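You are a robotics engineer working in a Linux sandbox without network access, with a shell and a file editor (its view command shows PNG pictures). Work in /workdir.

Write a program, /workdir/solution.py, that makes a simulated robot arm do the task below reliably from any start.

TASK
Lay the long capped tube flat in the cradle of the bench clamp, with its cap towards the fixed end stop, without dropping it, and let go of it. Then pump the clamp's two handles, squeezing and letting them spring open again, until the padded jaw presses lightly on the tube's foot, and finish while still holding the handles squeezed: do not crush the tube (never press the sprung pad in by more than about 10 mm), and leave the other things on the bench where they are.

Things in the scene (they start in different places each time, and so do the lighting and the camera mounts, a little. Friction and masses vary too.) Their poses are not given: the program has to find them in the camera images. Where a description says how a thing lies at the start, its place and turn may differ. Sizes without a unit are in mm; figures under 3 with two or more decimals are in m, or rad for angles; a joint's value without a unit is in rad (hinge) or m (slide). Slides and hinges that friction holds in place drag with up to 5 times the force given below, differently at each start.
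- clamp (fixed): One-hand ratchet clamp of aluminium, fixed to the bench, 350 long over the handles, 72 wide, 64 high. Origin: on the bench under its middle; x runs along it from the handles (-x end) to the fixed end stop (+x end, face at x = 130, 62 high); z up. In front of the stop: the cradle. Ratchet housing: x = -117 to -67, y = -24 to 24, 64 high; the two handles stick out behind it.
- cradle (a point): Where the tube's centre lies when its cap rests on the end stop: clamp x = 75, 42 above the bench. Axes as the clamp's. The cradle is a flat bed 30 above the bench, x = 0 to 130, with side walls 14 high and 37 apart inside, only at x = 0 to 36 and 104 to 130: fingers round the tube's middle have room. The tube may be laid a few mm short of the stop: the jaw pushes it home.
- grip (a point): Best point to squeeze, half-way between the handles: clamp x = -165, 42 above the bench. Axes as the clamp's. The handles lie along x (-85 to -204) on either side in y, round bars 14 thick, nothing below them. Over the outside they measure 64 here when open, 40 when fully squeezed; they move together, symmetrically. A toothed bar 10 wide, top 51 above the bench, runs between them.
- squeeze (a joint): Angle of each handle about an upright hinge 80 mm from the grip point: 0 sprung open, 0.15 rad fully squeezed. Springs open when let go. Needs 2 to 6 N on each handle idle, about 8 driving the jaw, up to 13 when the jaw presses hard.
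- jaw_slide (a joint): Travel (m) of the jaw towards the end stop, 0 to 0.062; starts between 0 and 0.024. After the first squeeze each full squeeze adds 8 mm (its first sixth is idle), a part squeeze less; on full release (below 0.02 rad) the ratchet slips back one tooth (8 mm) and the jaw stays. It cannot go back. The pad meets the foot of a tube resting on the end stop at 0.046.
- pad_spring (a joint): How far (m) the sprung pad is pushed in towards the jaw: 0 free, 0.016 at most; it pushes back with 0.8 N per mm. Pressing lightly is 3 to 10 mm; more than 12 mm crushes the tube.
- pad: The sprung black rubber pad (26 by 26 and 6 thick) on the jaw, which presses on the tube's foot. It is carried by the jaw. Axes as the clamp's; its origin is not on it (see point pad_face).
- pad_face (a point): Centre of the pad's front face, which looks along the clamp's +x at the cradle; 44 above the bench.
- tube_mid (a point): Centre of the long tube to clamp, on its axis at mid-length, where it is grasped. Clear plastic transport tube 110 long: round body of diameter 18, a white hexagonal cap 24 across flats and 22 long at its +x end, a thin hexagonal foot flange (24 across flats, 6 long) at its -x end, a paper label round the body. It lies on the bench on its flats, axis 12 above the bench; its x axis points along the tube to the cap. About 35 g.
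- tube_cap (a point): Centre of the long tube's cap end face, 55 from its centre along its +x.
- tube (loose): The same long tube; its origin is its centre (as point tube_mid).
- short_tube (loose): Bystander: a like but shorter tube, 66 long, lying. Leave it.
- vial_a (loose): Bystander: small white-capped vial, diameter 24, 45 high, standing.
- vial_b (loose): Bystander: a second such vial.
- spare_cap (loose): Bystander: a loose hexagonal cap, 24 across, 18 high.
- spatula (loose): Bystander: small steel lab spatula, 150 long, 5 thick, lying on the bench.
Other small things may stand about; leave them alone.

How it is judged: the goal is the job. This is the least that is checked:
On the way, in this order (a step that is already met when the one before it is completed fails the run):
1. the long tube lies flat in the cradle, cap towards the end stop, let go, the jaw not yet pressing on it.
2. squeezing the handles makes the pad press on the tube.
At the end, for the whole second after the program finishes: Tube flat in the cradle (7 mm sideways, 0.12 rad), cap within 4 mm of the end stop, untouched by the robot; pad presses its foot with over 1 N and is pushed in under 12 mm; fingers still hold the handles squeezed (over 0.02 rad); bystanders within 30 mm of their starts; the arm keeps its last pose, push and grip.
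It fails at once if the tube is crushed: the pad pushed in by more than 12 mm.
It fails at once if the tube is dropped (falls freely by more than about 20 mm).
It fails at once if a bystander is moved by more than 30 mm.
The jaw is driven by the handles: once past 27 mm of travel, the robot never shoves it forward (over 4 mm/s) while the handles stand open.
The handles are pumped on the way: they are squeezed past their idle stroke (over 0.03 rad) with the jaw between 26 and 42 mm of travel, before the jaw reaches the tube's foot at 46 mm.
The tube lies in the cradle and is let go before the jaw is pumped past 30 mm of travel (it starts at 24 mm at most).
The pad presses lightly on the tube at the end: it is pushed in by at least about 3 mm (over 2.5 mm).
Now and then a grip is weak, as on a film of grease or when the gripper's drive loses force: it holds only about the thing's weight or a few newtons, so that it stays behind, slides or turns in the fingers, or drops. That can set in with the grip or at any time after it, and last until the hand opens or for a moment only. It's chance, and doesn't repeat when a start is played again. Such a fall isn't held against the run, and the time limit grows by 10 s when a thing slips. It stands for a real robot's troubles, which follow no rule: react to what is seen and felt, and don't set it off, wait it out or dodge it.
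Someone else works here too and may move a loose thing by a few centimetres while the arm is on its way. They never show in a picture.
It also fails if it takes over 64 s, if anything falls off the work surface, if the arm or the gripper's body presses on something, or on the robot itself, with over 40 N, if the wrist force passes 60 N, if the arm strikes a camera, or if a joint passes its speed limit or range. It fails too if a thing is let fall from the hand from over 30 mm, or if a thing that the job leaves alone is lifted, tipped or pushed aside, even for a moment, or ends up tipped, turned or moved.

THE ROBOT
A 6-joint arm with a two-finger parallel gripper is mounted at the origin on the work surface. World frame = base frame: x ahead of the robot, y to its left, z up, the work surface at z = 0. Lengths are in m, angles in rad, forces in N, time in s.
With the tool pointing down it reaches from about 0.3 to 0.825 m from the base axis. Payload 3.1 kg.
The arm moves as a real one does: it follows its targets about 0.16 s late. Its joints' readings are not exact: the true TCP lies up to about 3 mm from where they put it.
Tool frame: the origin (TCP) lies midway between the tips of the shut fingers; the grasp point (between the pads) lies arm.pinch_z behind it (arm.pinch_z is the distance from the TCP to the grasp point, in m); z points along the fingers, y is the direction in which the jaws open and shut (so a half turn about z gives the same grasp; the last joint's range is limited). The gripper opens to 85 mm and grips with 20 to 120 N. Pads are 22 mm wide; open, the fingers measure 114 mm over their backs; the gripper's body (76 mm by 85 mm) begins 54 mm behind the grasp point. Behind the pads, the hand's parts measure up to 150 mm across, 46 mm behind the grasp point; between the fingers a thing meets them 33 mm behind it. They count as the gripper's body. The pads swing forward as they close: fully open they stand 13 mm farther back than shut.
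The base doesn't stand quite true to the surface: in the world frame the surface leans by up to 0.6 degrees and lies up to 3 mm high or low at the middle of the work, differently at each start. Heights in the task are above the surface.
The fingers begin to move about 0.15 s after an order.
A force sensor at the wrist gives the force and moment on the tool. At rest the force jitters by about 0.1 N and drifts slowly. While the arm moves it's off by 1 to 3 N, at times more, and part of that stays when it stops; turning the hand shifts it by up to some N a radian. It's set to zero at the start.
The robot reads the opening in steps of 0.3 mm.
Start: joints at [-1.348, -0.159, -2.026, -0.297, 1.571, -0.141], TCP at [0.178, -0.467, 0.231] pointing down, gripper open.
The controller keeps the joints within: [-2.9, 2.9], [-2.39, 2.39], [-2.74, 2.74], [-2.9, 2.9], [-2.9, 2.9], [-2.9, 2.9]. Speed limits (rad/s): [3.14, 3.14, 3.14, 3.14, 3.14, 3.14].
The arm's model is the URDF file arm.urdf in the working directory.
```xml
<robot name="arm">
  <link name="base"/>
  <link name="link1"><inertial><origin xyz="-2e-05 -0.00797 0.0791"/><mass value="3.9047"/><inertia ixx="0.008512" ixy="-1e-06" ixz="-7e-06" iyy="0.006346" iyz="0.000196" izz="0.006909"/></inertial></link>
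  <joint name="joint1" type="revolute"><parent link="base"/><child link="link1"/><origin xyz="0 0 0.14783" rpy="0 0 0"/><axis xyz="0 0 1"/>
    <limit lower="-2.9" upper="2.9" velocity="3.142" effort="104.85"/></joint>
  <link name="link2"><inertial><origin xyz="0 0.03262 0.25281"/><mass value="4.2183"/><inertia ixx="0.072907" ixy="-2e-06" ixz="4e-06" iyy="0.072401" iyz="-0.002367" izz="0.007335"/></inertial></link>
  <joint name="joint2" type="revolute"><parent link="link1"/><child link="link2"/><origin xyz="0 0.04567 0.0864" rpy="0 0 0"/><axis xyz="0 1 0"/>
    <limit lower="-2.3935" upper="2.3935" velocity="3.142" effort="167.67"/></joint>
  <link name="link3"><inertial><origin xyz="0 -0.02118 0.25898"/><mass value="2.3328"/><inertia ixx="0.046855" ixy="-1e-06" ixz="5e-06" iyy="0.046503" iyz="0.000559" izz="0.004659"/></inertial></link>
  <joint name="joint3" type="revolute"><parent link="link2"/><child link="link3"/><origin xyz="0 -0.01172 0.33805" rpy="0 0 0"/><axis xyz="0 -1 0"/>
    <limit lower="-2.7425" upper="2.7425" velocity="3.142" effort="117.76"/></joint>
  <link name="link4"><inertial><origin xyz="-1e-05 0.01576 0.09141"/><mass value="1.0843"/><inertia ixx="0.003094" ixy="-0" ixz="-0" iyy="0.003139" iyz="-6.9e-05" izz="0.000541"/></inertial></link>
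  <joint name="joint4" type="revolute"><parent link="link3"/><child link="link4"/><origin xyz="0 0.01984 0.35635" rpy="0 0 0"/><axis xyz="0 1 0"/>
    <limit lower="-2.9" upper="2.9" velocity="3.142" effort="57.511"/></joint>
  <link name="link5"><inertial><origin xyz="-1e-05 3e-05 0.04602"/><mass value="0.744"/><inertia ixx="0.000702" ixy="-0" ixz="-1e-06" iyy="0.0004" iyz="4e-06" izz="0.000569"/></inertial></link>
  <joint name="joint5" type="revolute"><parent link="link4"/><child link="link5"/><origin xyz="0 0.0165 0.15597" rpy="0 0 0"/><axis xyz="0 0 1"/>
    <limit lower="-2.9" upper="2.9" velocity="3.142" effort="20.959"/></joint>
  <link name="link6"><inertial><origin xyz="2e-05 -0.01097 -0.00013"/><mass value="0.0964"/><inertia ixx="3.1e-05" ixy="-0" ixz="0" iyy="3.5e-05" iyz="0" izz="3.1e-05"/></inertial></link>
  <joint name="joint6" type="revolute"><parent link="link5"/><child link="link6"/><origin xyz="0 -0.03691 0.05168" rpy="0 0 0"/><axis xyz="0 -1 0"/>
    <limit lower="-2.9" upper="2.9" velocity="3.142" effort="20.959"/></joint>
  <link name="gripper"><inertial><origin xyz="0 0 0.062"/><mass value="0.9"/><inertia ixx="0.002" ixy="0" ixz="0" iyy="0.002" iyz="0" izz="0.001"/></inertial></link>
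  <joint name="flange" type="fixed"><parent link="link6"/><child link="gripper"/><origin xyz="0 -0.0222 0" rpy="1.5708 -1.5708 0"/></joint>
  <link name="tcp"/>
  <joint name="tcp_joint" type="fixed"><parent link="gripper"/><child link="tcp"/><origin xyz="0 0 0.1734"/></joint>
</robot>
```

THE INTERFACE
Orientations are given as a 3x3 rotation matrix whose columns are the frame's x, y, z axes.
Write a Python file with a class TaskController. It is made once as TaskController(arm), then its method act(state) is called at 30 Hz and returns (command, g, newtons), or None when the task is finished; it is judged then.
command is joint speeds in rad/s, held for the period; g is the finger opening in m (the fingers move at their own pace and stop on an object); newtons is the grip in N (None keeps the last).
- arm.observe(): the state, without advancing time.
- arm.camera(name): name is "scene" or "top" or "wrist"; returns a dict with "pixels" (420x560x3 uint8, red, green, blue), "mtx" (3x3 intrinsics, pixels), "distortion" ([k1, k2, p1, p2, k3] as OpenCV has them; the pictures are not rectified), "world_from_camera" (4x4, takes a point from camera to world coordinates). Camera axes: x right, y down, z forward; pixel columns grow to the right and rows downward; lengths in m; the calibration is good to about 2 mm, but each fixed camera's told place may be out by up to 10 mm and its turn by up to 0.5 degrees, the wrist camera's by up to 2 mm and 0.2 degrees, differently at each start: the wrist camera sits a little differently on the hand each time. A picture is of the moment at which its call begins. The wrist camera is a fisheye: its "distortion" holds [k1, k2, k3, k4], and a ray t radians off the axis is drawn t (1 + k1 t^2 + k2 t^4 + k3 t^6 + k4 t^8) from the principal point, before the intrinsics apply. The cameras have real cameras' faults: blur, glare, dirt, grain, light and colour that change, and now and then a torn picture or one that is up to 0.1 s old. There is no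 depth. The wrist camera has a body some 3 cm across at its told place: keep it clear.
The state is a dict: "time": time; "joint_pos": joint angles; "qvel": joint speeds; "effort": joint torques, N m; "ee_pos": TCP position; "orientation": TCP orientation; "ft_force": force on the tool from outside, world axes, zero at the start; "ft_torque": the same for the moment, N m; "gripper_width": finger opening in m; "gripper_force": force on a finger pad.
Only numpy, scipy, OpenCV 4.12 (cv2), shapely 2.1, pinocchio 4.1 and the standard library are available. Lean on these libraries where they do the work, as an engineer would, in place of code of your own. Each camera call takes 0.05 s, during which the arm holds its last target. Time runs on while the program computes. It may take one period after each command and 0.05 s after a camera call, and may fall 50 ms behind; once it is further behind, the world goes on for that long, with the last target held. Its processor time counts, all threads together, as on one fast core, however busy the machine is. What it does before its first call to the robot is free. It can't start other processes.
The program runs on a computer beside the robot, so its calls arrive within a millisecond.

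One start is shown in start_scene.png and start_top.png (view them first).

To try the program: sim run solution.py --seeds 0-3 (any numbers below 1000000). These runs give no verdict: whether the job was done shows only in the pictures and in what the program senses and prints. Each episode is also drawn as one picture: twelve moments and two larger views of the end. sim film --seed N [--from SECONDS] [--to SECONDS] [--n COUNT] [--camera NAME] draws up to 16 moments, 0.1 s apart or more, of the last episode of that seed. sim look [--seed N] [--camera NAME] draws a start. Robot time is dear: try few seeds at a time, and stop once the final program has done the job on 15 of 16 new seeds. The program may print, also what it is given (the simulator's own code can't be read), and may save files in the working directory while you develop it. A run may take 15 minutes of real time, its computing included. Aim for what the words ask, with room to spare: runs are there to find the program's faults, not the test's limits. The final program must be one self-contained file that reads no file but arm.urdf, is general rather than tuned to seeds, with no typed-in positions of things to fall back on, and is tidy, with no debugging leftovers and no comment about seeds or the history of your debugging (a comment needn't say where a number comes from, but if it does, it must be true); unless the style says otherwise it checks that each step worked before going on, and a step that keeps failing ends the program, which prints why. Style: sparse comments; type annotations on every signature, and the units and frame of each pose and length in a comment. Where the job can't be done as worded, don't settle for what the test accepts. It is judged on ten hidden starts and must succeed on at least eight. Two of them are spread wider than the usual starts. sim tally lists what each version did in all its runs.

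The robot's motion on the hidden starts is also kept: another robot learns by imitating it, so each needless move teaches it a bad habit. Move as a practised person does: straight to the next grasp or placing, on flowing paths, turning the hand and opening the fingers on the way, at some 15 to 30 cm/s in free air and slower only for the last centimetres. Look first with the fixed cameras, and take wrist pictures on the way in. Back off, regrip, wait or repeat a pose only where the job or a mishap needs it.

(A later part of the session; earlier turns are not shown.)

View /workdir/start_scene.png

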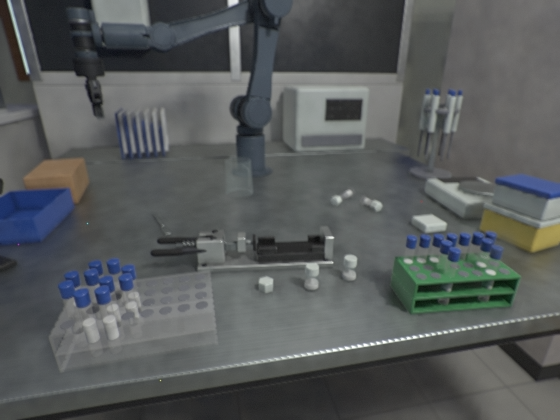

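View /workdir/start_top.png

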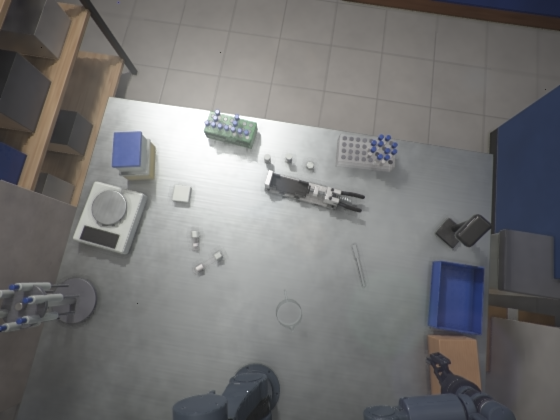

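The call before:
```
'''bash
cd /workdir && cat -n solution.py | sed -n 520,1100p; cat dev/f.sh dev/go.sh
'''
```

```text
   520	    def arrived(self, within: float) -> bool:
   521	        return np.linalg.norm((self.measured() - self.pose) * METRIC) < within
   522	
   523	    def travel(self, route: Callable[[Array], list[Array]], goal: Callable[[], Array],
   524	               ready: Callable[[], bool] = lambda: True, hover: float = 0.0,
   525	               give_up: Callable[[], bool] = lambda: False, touch: float = 20.0, creep: float = 0.05,
   526	               within: float = 0.004, tight: Callable[[], bool] = lambda: False) -> Steps:
   527	        """Follow the spline from here through the control poses `route(goal)` while the goal is being corrected.
   528	
   529	        The last `hover` (m) is entered only when `ready`, and the last millimetres are taken at `creep` (m/s);
   530	        where it is `tight`, so are the last centimetres.
   531	        Returns "done" once `within` (m) of the goal, "gave up", or "touched" if over `touch` (N) pushed the hand back
   532	        in the last 6 cm.
   533	        """
   534	        start, aim, drift = self.pose.copy(), goal().copy(), np.zeros(5)
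   535	        count = len(route(aim)) + 1
   536	        degree = min(3, count - 1)
   537	        knots = np.r_[[0] * degree, np.linspace(0, 1, count - degree + 1), [1] * degree]
   538	        stations = np.linspace(0, 1, 150)
   539	        basis = BSpline.design_matrix(stations, knots, degree).toarray()
   540	        progress, speed, overtime, quitting = 0.0, 0.0, 0.0, False
   541	        forces = deque(maxlen=12)
   542	        while True:
   543	            pull = 6 * (goal() - aim)
   544	            drift += 0.4 * (pull / max(1.0, np.linalg.norm(pull * METRIC) / 0.22) - drift)
   545	            aim = aim + drift * DT
   546	            path = basis @ np.array([start, *route(aim)])
   547	            legs = np.diff(path, axis=0) * METRIC
   548	            lengths = np.linalg.norm(legs, axis=1) + 1e-9
   549	            along = np.r_[0, np.cumsum(lengths)]
   550	            bend = np.linalg.norm(np.diff(legs / lengths[:, None], axis=0), axis=1) / lengths[1:]
   551	            limit = np.minimum(SPEED, np.sqrt(1.2 * ACCELERATION / (np.r_[0, bend, 0] + 1e-6)))
   552	            limit = np.minimum(limit, creep + 4.5 * np.maximum(along[-1] - along - 0.007, 0))
   553	            if tight():
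   554	                limit = np.minimum(limit, np.where(along[-1] - along < 0.06, creep, SPEED))
   555	            here = np.interp(progress, stations, along)
   556	            ahead = along >= here
   557	            allowed = np.sqrt(limit[ahead] ** 2 + 2 * ACCELERATION * (along[ahead] - here)).min()
   558	            allowed = min(allowed, np.interp(here, along, limit), max(SPEED - np.linalg.norm(drift * METRIC), 0.03))
   559	            off_aim = np.linalg.norm((goal() - aim) * METRIC)
   560	            if not ready() or off_aim > 0.006:
   561	                allowed = min(allowed, np.sqrt(ACCELERATION * max(along[-1] - hover - here, 0)))
   562	            quitting = quitting or give_up()
   563	            speed = np.clip(0.0 if quitting else allowed, speed - 2 * ACCELERATION * DT, speed + ACCELERATION * DT)
   564	            progress = np.interp(here + speed * DT, along, stations)
   565	            self.pose = np.array([np.interp(progress, stations, column) for column in path.T])
   566	            forces.append(self.state["ft_force"][2])
   567	            if along[-1] - here < 0.06 and min(list(forces)[-2:]) - np.median(forces) > touch:
   568	                self.pose[2] = self.measured()[2] + 0.001
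   569	                return "touched"
   570	            if quitting and speed <= 0:
   571	                return "gave up"
   572	            yield
   573	            if progress >= 1 and off_aim < 0.001:
   574	                overtime += DT
   575	                if self.arrived(within) or overtime > 0.4:
   576	                    return "done"
   577	
   578	
   579	# ---------------------------------------------------------------- the job
   580	
   581	TUBE_AXIS = 0.012  # m above what the tube lies on
   582	GRIP_DEPTH = 0.008  # m from the finger tips up to the tube's axis
   583	SEAT = np.array([0.071, 0, 0.042, 0, 0])  # clamp frame: the tube, laid 4 mm short of the stop
   584	HANDLES = np.array([-0.165, 0, 0.025, 0, 0])  # clamp frame: the hand, with the handles between its pads
   585	CLEAR = 0.105  # m, world z: the TCP's height for crossing the clamp
   586	CLAMP_LOW = box(-0.122, -0.036, 0.146, 0.036)  # m, clamp frame: the base plate
   587	CLAMP_HIGH = box(-0.14, -0.027, 0.146, 0.027) | box(-0.204, -0.032, -0.14, 0.032)  # m, clamp frame: the rest
   588	FINGER = 0.0145  # m thick
   589	TOOTH = 0.008  # m of jaw travel in a full squeeze
   590	IDLE = 0.0016  # m: a squeeze's idle stroke, as jaw travel
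   591	FOOT = 0.046  # m: the jaw's travel when the pad meets the tube
   592	PRESS = 0.0065  # m: how far the pad is to be pushed in
   593	PRESS_SLACK = 0.002  # m
   594	HANDLES_OPEN, HANDLES_SHUT = 0.064, 0.040  # m over the outside
   595	TIME_LIMIT = 62.0  # s
   596	
   597	
   598	class Failure(Exception):
   599	    """A step that cannot be completed; it ends the program."""
   600	
   601	
   602	@dataclass
   603	class Grasp:
   604	    pose: Array  # the hand's
   605	    opening: float  # m
   606	    tight: bool  # whether the fingers pass close to the clamp
   607	    rake: Array | None  # m, world: if there is no room to grasp, the move by which one finger draws the tube clear
   608	
   609	
   610	def at_height(pose: Array, z: float) -> Array:
   611	    return np.r_[pose[:2], z, pose[3:]]
   612	
   613	
   614	class TaskController:
   615	    def __init__(self, arm: Any) -> None:
   616	        cv2.setNumThreads(1)
   617	        self.arm = arm
   618	        self.robot: Robot | None = None
   619	        self.job = self.run()
   620	        self.eyes: Iterator | None = None  # what is being watched while the arm moves
   621	        self.clamp = np.zeros(5)
   622	        self.clamp_sightings: list[Array] = []
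   623	        self.tube = np.zeros(5)
   624	        self.tube_sightings: list[Array] = []
   625	        self.confidence = 0.0  # that it is the tube, summed over the sightings
   626	        self.cap_evidence = 0.0  # that the cap is at the end where self.tube has it
   627	        self.rejected: list[Array] = []  # poses where the tube was looked for in vain
   628	        self.misses = 0  # pictures in a row that did not show the tube
   629	        self.held = np.zeros(5)  # the tube in the frame of the hand's pose
   630	        self.side_error = 0.0  # m, hand's y: where the wrist camera puts a thing that is centred in the fingers
   631	        self.jaw_readings: list[float] = []  # m of travel, before pumping
   632	        self.slips = 0
   633	
   634	    def act(self, state: dict) -> tuple[Array, float, float] | None:
   635	        self.robot = self.robot or Robot(state)
   636	        self.robot.state = state
   637	        try:
   638	            if state["time"] > TIME_LIMIT + 10 * min(self.slips, 1):
   639	                raise Failure("out of time")
   640	            if self.eyes:
   641	                next(self.eyes, None)
   642	            next(self.job)
   643	        except StopIteration:
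   644	            return None
   645	        except Failure as failure:
   646	            self.note(f"stopped: {failure}")
   647	            return None
   648	        return self.robot.command(), self.robot.opening, self.robot.grip
   649	
   650	    def run(self) -> Steps:
   651	        yield from self.survey()
   652	        for _ in range(7):
   653	            if self.seated(self.tube) or ((yield from self.pick()) and (yield from self.lay())):
   654	                if (yield from self.go_to_handles()):
   655	                    yield from self.pump()
   656	                    return
   657	            yield from self.find_again()
   658	        raise Failure("the tube could not be brought into the cradle")
   659	
   660	    def note(self, text: str) -> None:
   661	        print(f"{self.robot.state['time']:5.1f} s: {text}")
   662	
   663	    # -------- looking
   664	
   665	    def top_view(self) -> View:
   666	        shots = [self.arm.camera("top") for _ in range(3)]
   667	        return View({**shots[0], "pixels": np.median([shot["pixels"] for shot in shots], 0)})
   668	
   669	    def wrist_view(self) -> View:
   670	        state = self.arm.observe()
   671	        return View(self.arm.camera("wrist"), state)
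   672	
   673	    def watch(self, look: Callable[[View], Steps | None], when: Callable[[], bool], period: float = 0.3) -> Iterator:
   674	        while True:
   675	            if when():
   676	                due = self.robot.state["time"] + period
   677	                yield from look(self.wrist_view()) or ()
   678	                yield from self.robot.wait(due - self.robot.state["time"])
   679	            yield
   680	
   681	    def survey(self) -> Steps:
   682	        for _ in range(3):
   683	            view = self.top_view()
   684	            fit = find_clamp(view)
   685	            if fit.quality > 0.55:
   686	                self.clamp = fit.pose
   687	                self.expect_tube(self.best_guess(view))
   688	                return
   689	            yield
   690	        raise Failure("the clamp is not to be seen")
   691	
   692	    def best_guess(self, view: View) -> Array:
   693	        """The likeliest tube pose in a fixed camera's picture."""
   694	        ranked = []
   695	        for score, pose in finish(tube_candidates(view, WORK_CENTRE + [0, 0, TUBE_AXIS], WORK_RADIUS, self.clamp, 8)):
   696	            ways = [(fit_model(view, tube_model, way, (0.004, 0.004, 0, 0.1, 0), (0.01, 0.01, MM, 0.2, MM)).quality, way)
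   697	                    for way in (pose, end_for_end(pose))]
   698	            score += max(quality for quality, _ in ways)
   699	            score -= 0.6 * self.behind_clamp(pose)
   700	            score -= any(np.linalg.norm(pose[:2] - other[:2]) < 0.05 for other in self.rejected)
   701	            ranked.append((score, ways))
   702	        ways = max(ranked, key=lambda entry: entry[0])[1]
   703	        return max(ways, key=lambda way: 3 * way[0] + cap_likeness(view, way[1]))[1]
   704	
   705	    def expect_tube(self, pose: Array) -> None:
   706	        self.tube, self.tube_sightings, self.misses = pose, [], 0
   707	        self.confidence = self.cap_evidence = 0.0
   708	
   709	    def look_at_clamp(self, view: View, handles_open: bool = True) -> Array | None:
   710	        """Improve the clamp's pose; returns its pose as this one picture has it."""
   711	        def model(eye: Array) -> Edges:
   712	            return clamp_model(eye, handles_open)
   713	
   714	        reach = 0.008 if len(self.clamp_sightings) > 1 else 0.022  # m
   715	        guess = np.r_[self.clamp[:4], 0]
   716	        shown = Scan(view, model, guess, 1).share
   717	        if shown < 0.2:
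   718	            return None
   719	        rise = 0.005 if shown > 0.55 else 0.0005  # m: a part of the clamp says little about its distance
   720	        fit = fit_model(view, model, guess, (reach, reach, 0, 2 * reach, 0), (0.02, 0.02, rise, 0.1, 0.003))
   721	        if fit.quality < 0.55 or fit.share < 0.2:
   722	            self.clamp_sightings = self.clamp_sightings[-1:]
   723	            return None
   724	        self.clamp_sightings.append(fit.pose)
   725	        self.clamp = middle_pose(self.clamp_sightings[-3:])
   726	        return fit.pose
   727	
   728	    def on_bench(self, tube: Array) -> bool:
   729	        return tube[2] < self.clamp[2] + 0.024 and abs(tube[4]) < 0.1
   730	
   731	    def seated(self, tube: Array, clamp: Array | None = None) -> bool:
   732	        x, y, z, yaw, pitch = relative(self.clamp if clamp is None else clamp, tube) - SEAT
   733	        return -0.009 < x < 0.009 and abs(y) + 0.044 * abs(yaw) < 0.0065 and abs(z) < 0.009 and abs(pitch) < 0.12
   734	
   735	    def fit_tube(self, view: View, guess: Array, level: bool = False) -> tuple[Fit, Fit]:
   736	        """The fits with the cap at the guessed end and at the other."""
   737	        if level or self.on_bench(guess):
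   738	            search, spread = (0.006, 0.006, 0, 0.08, 0), (0.02, 0.02, 0.002 if level else 0.004, 0.2, 0.005)
   739	        else:
   740	            search, spread = (0.005, 0.005, 0, 0.08, 0), (0.02, 0.02, 0.006, 0.2, 0.06)
   741	        same = fit_model(view, tube_model, guess, search, spread)
   742	        return same, fit_model(view, tube_model, end_for_end(same.pose), search, spread)
   743	
   744	    def behind_clamp(self, tube: Array) -> bool:
   745	        """Whether the pose is on the side away from the robot, where pairs of vials can pass for the tube."""
   746	        return to_local(self.clamp, tube[:3])[1] * np.sign(to_local(self.clamp, np.zeros(3))[1]) < -0.02
   747	
   748	    def credit(self, fits: tuple[Fit, Fit]) -> float:
   749	        """By how much the better fit beats the quality needed to believe in a tube at that place."""
   750	        if self.tube_sightings and any(agree(fit.pose, self.tube, 0.004, 0.08) for fit in fits):
   751	            needed = 0.48
   752	        elif self.behind_clamp(fits[0].pose) or not self.on_bench(fits[0].pose):
   753	            needed = 0.66
   754	        else:
   755	            needed = 0.56 if np.linalg.norm(fits[0].pose[:2] - self.tube[:2]) < 0.06 else 0.6
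   756	        return max(fit.quality * min(1.0, fit.share / 0.75) for fit in fits) - needed
   757	
   758	    def search_tube(self, view: View, centre: Array, half: float, on_bench: bool) -> Steps:
   759	        """Pairs of fits within `half` (m) of `centre` (m, world), either on the bench or on the clamp."""
   760	        centre = np.r_[centre[:2], self.clamp[2] + (TUBE_AXIS if on_bench else 0.035)]
   761	        if on_bench:
   762	            return [self.fit_tube(view, pose) for _, pose in (yield from tube_candidates(view, centre, half, self.clamp, 3))]
   763	        found = []
   764	        for _, pose in (yield from tube_candidates(view, centre, half, None, 8)):
   765	            if on_clamp(self.clamp, pose[:3], 0.04):
   766	                found += [self.fit_tube(view, guess) for guess in propped_poses(view, pose, self.clamp[2])]
   767	                yield
   768	        return found
   769	
   770	    def look_at_tube(self, view: View) -> Steps:
   771	        fits = self.fit_tube(view, self.tube)
   772	        quality = max(fit.quality for fit in fits)
   773	        if quality < 0.66:
   774	            half = 0.08 if self.misses < 2 else 0.2  # m
   775	            for found in (yield from self.search_tube(view, self.tube, half, self.on_bench(self.tube))):
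   776	                if self.credit(found) > 0 and max(fit.quality for fit in found) > quality + 0.05:
   777	                    fits, quality = found, max(fit.quality for fit in found)
< truncated lines 259-328 >
...an_pick = self.robot.wrist_yaw(hand)
   848	            lay_yaw, can_lay = self.robot.wrist_yaw(compose(self.clamp, np.r_[SEAT[:3], turn, 0]))
   849	            if can_pick and can_lay:
   850	                cost = reluctance * abs(yaw - from_yaw) + abs(lay_yaw - yaw) + 1.3 * turn
   851	                options.append((cost, np.r_[hand[:3], yaw, hand[4]]))
   852	        if not options or not 0.28 < np.linalg.norm(tube[:2]) < 0.83:
   853	            raise Failure("the tube lies out of reach")
   854	        return Grasp(min(options, key=lambda option: option[0])[1], opening, room < 0.003, rake)
   855	
   856	    def pick(self) -> Steps:
   857	        """Go for the tube, following it with the wrist camera; returns whether it is now held."""
   858	        robot = self.robot
   859	        start = robot.pose.copy()
   860	        grasp = self.plan_grasp(start[3], 1.2)
   861	        deadline = robot.state["time"] + 8
   862	
   863	        def look(view: View) -> Steps:
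   864	            nonlocal grasp
   865	            yield from self.look_at_tube(view)
   866	            grasp = self.plan_grasp(grasp.pose[3], 3.0)
   867	            robot.opening = grasp.opening
   868	
   869	        def sure() -> bool:
   870	            return (len(self.tube_sightings) >= 2 and self.misses == 0 and self.confidence > 0.17
   871	                    and self.cap_evidence > 0.04)
   872	
   873	        def in_sight() -> bool:
   874	            hand = robot.measured()
   875	            x, y, z, _, _ = relative(hand, grasp.pose)  # m, hand frame
   876	            before_fingers = x > 0.03 + 0.25 * z or np.hypot(x, y) < 0.04
   877	            return (before_fingers and np.hypot(x, y) < 0.2 and abs(hand[3] - grasp.pose[3]) < 0.6
   878	                    and (z < -0.025 or not sure()))
   879	
   880	        def route(goal: Array) -> list[Array]:
   881	            distance = np.linalg.norm((goal - start) * METRIC)
   882	            top = max(goal[2] + 0.09, min(start[2], 0.08 + 0.15 * distance))
   883	            halfway = start + (goal - start) * [0.5, 0.5, 0, 0.75, 0.75]
   884	            return [halfway, at_height(goal, top), goal + UP * (top - goal[2]) / 2, goal]
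   885	
   886	        robot.opening = grasp.opening
   887	        self.eyes = self.watch(look, in_sight, 0.25)
   888	        outcome = yield from robot.travel(route, lambda: grasp.pose, sure, 0.07, touch=7.0, tight=lambda: grasp.tight,
   889	                                          give_up=lambda: self.misses > 4 or robot.state["time"] > deadline)
   890	        self.eyes = None
   891	        if outcome == "gave up":
   892	            self.note("the tube is not to be seen where it was expected")
   893	            return False
   894	        if grasp.rake is not None:
   895	            self.note("the tube lies against the clamp: drawing it clear")
   896	            raked = robot.pose + grasp.rake
   897	            yield from robot.travel(lambda end: [end], lambda: raked)
   898	            return False
   899	        if robot.pose[2] > grasp.pose[2] + 0.006:
   900	            self.note("the fingers met something above the tube")
   901	            return False
   902	        if outcome == "touched":
   903	            robot.pose[2] += 0.002
   904	        robot.opening, robot.grip = 0.0, 40.0
   905	        yield from robot.wait(0.8, lambda: robot.state["gripper_width"] < 0.019)
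   906	        yield from robot.wait(0.15, lambda: robot.state["gripper_force"] > 30)
   907	        x, _, z, yaw, _ = relative(robot.measured(), self.tube)
   908	        self.held = np.array([x, self.side_error, z, np.pi * (abs(yaw) > np.pi / 2), 0])
   909	        print("  grasp", outcome, (relative(robot.measured(), self.tube) * 1e3).round(1), robot.state["gripper_width"], robot.state["gripper_force"], robot.state["ft_force"].round(1))
   910	        if not self.holding():
   911	            self.note("the fingers did not close on the tube's body")
   912	        return self.holding()
   913	
   914	    def holding(self) -> bool:
   915	        return 0.013 < self.robot.state["gripper_width"] < 0.022
   916	
   917	    def lay(self) -> Steps:
   918	        robot = self.robot
   919	        start = robot.pose.copy()
   920	        yaw, _ = robot.wrist_yaw(compose(self.clamp, np.r_[SEAT[:3], self.held[3], 0]))
   921	
   922	        def goal() -> Array:
   923	            hand = pose_of(frame(self.clamp) * frame(SEAT) * frame(self.held).inverse())
   924	            return np.r_[hand[:2], hand[2], yaw + wrap(hand[3] - yaw), hand[4]]
   925	
   926	        def route(end: Array) -> list[Array]:
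   927	            back = -np.r_[frame(self.clamp).rotation[:, 0], 0, 0]
   928	            return [at_height(start, (start[2] + CLEAR) / 2 + 0.01), at_height(start, CLEAR + 0.02),
   929	                    at_height(end, CLEAR + 0.02) + 0.012 * back, end + 0.055 * UP + 0.008 * back,
   930	                    end + 0.025 * UP + 0.002 * back, end]
   931	
   932	        def near() -> bool:
   933	            offset = robot.measured() - goal()
   934	            return np.linalg.norm(offset[:2]) < 0.1 and abs(offset[3]) < 0.5 and offset[2] > 0.018
   935	
   936	        def lost() -> bool:
   937	            return not self.holding()
   938	
   939	        self.eyes = self.watch(self.look_in_hand, near, 0.2)
   940	        outcome = yield from robot.travel(route, goal, give_up=lost, touch=2.5, creep=0.022, within=0.002)
   941	        self.eyes = None
   942	        if outcome == "touched" and robot.pose[2] > goal()[2] + 0.012:
   943	            self.note("the tube touched early: pressing it flat")
   944	            robot.grip = 20.0
   945	            outcome = yield from robot.travel(lambda end: [end], goal, give_up=lost, touch=10.0, creep=0.02)
   946	        self.expect_tube(compose(robot.measured(), self.held))
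   947	        print("  lay", outcome, (relative(self.clamp, self.tube) * 1e3).round(1))
   948	        if lost():
   949	            self.slips += 1
   950	            self.note("the tube slipped from the fingers")
   951	            return False
   952	        if self.tube[2] > compose(self.clamp, SEAT)[2] + 0.035:
   953	            raise Failure("the tube is blocked too high above the cradle to let go of it")
   954	        robot.opening = 0.036
   955	        yield from robot.wait(0.6, lambda: robot.state["gripper_width"] > 0.022)
   956	        return True
   957	
   958	    def find_again(self) -> Steps:
   959	        """Look for a tube that is not where it should be: from above first, then from farther back."""
   960	        robot = self.robot
   961	        if robot.state["gripper_width"] < 0.036:
   962	            robot.opening = 0.036
   963	            yield from robot.wait(0.6, lambda: robot.pose[2] > 0.08 or robot.state["gripper_width"] > 0.032)
   964	        around = self.tube.copy()
   965	        self.expect_tube(around)
   966	        for height, back, half in ((0.11, 0.0, 0.16), (0.22, 0.1, 0.3)):  # m
   967	            vantage = compose(np.r_[robot.pose[:4], 0], np.array([-back, 0, max(height - robot.pose[2], 0), 0, 0]))
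   968	            vantage[3] = robot.pose[3]
   969	            above = at_height(robot.pose, vantage[2])
   970	            yield from robot.travel(lambda end: [above, end], lambda: vantage, creep=0.15, within=0.02)
   971	            for _ in range(2):
   972	                yield from robot.wait(0.15)
   973	                view = self.wrist_view()
   974	                self.look_at_clamp(view)
   975	                found = [self.fit_tube(view, around), *(yield from self.search_tube(view, around, half, True))]
   976	                if max(map(self.credit, found)) < 0.06:
   977	                    found += yield from self.search_tube(view, compose(self.clamp, SEAT / 2), 0.14, False)
   978	                fits = max(found, key=self.credit)
   979	                print("  again", (fits[0].pose * 1e3).round(1), round(fits[0].quality, 2), round(fits[1].quality, 2), round(fits[0].share, 2))
   980	                if self.credit(fits) > 0:
   981	                    self.expect_tube(max(fits, key=lambda fit: fit.quality).pose)
   982	                    self.add_sighting(fits)
   983	                    return
   984	        self.rejected.append(around)
   985	        if len(self.rejected) > 2:
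   986	            raise Failure("the tube is not to be found")
   987	        self.expect_tube(self.best_guess(self.top_view()))
   988	
   989	    # -------- the handles
   990	
   991	    def go_to_handles(self) -> Steps:
   992	        """Move over to the handles, checking on the way that the tube lies in the cradle; returns whether it does."""
   993	        robot = self.robot
   994	        start = robot.pose.copy()
   995	        yaw, reachable = robot.wrist_yaw(compose(self.clamp, HANDLES))
   996	        if not reachable:
   997	            raise Failure("the wrist cannot line up with the handles")
   998	        verdicts: list[bool] = []
   999	
  1000	        def goal() -> Array:
  1001	            hand = compose(self.clamp, HANDLES - [0, self.side_error, 0, 0, 0])
  1002	            return np.r_[hand[:3], yaw + wrap(hand[3] - yaw), 0]
  1003	
  1004	        def route(end: Array) -> list[Array]:
  1005	            return [at_height(start, max(start[2], 0.08)), at_height(start, max(start[2], CLEAR)),
  1006	                    at_height(end, CLEAR), end + 0.045 * UP, end]
  1007	
  1008	        def look(view: View) -> None:
  1009	            robot.opening = 0.080
  1010	            clamp = self.look_at_clamp(view)
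  1011	            if clamp is None:
  1012	                return
  1013	            if not any(verdicts):
  1014	                fit, other_way = self.fit_tube(view, compose(clamp, SEAT), level=True)
  1015	                print("  seat", (relative(clamp, fit.pose) * 1e3).round(1), round(fit.quality, 2), round(other_way.quality, 2), round(fit.share, 2))
  1016	                if fit.share > 0.7:
  1017	                    verdicts.append(fit.quality > max(0.5, other_way.quality) and self.seated(fit.pose, clamp))
  1018	            jaw = measure_jaw(view, clamp, -0.003, 0.028)
  1019	            if jaw is not None:
  1020	                self.jaw_readings.append(jaw)
  1021	
  1022	        def in_sight() -> bool:
  1023	            hand = robot.measured()
  1024	            return hand[2] > (0.07 if robot.opening < 0.06 else 0.05) and abs(hand[3] - yaw) < 1.2
  1025	
  1026	        def misplaced() -> bool:
  1027	            return not any(verdicts) and (len(verdicts) >= 3 or robot.state["time"] > deadline)
  1028	
  1029	        deadline = robot.state["time"] + 5
  1030	        self.eyes = self.watch(look, in_sight)
  1031	        outcome = yield from robot.travel(route, goal, lambda: any(verdicts) and robot.state["gripper_width"] > 0.074,
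  1032	                                          0.06, misplaced, touch=12.0, creep=0.07)
  1033	        self.eyes = None
  1034	        if outcome == "gave up":
  1035	            self.note("the tube does not lie in the cradle")
  1036	            return False
  1037	        if robot.pose[2] > goal()[2] + 0.006:
  1038	            raise Failure("the fingers are blocked above the handles")
  1039	        return True
  1040	
  1041	    def squeeze(self, advance: float) -> Steps:
  1042	        """Squeeze far enough to add `advance` (m) to the jaw's travel; returns whether the fingers got there."""
  1043	        robot = self.robot
  1044	        width = HANDLES_OPEN - (HANDLES_OPEN - HANDLES_SHUT) * (IDLE + advance) / (IDLE + TOOTH)
  1045	        robot.opening = width - (0.003 if advance >= TOOTH else 0.0005)
  1046	        sideways = np.r_[frame(robot.pose).rotation[:, 1], 0, 0]
  1047	        rest_force, narrowest = robot.state["ft_force"], 1.0
  1048	        end = robot.state["time"] + 0.9
  1049	        while robot.state["time"] < end:
  1050	            yield
  1051	            now = robot.state["gripper_width"]
  1052	            narrowest = min(narrowest, now)
  1053	            if now <= width + 0.0004:
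  1054	                return True
  1055	            if narrowest < HANDLES_OPEN and now > narrowest + 0.002:
  1056	                break
  1057	            if now < HANDLES_OPEN:
  1058	                push = (robot.state["ft_force"] - rest_force) @ sideways[:3]  # N; yielding to it centres the hand
  1059	                robot.pose = robot.pose + sideways * np.clip(push, -25, 25) * 0.0004 * DT
  1060	        return False
  1061	
  1062	    def read_jaw(self, low: float, high: float, expected: float | None) -> Steps:
  1063	        """The jaw's travel (m) between `low` and `high`, from one picture if that is as `expected`, else from more."""
  1064	        readings = []
  1065	        for _ in range(5):
  1066	            view = self.wrist_view()
  1067	            clamp = self.look_at_clamp(view, handles_open=False)
  1068	            jaw = None if clamp is None else measure_jaw(view, clamp, low, high)
  1069	            print("  jaw", jaw and round(jaw * 1e3, 1), expected and round(expected * 1e3, 1), self.robot.state["ft_force"].round(0))
  1070	            if jaw is not None:
  1071	                if expected is not None and abs(jaw - expected) < 0.002:
  1072	                    return (jaw + expected) / 2
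  1073	                if any(abs(jaw - other) < 0.0015 for other in readings):
  1074	                    return jaw
  1075	                readings.append(jaw)
  1076	            yield from self.robot.wait(0.1)
  1077	        if expected is None:
  1078	            raise Failure("the jaw is not to be seen")
  1079	        self.note("the jaw is not to be seen: going by the count of squeezes")
  1080	        return expected
  1081	
  1082	    def pump(self) -> Steps:
  1083	        robot = self.robot
  1084	        robot.grip = 25.0
  1085	        if self.jaw_readings:
  1086	            jaw = np.median(self.jaw_readings[-3:])
  1087	        else:
  1088	            jaw = yield from self.read_jaw(-0.003, 0.028, None)
  1089	        in_step = False  # whether the next squeeze starts from a freshly caught tooth
  1090	        spring_time = 0.2  # s that the handles get to follow the opened fingers
  1091	
  1092	        def giving_way() -> bool:
  1093	            return robot.state["gripper_width"] > robot.opening + 0.005
  1094	
  1095	        for count in range(16):
  1096	            left = FOOT + PRESS - jaw
  1097	            advance = TOOTH if left > TOOTH - PRESS_SLACK else max(left, 0.001)
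  1098	            complete = yield from self.squeeze(advance)
  1099	            last = complete and left - advance < PRESS_SLACK
  1100	            if last and (yield from robot.wait(0.15, giving_way)):
cd /workdir; (cat solution.py dev/rec.py; sed "s/COND/$1/" dev/fault.py) > dev/try_f.py; sim run dev/try_f.py --seeds $2 | grep -v -e "  jaw [0-9]" -e "  held" -e drawn
cd /workdir; cat solution.py dev/rec.py > dev/try.py; sim run dev/try.py --seeds $1
```

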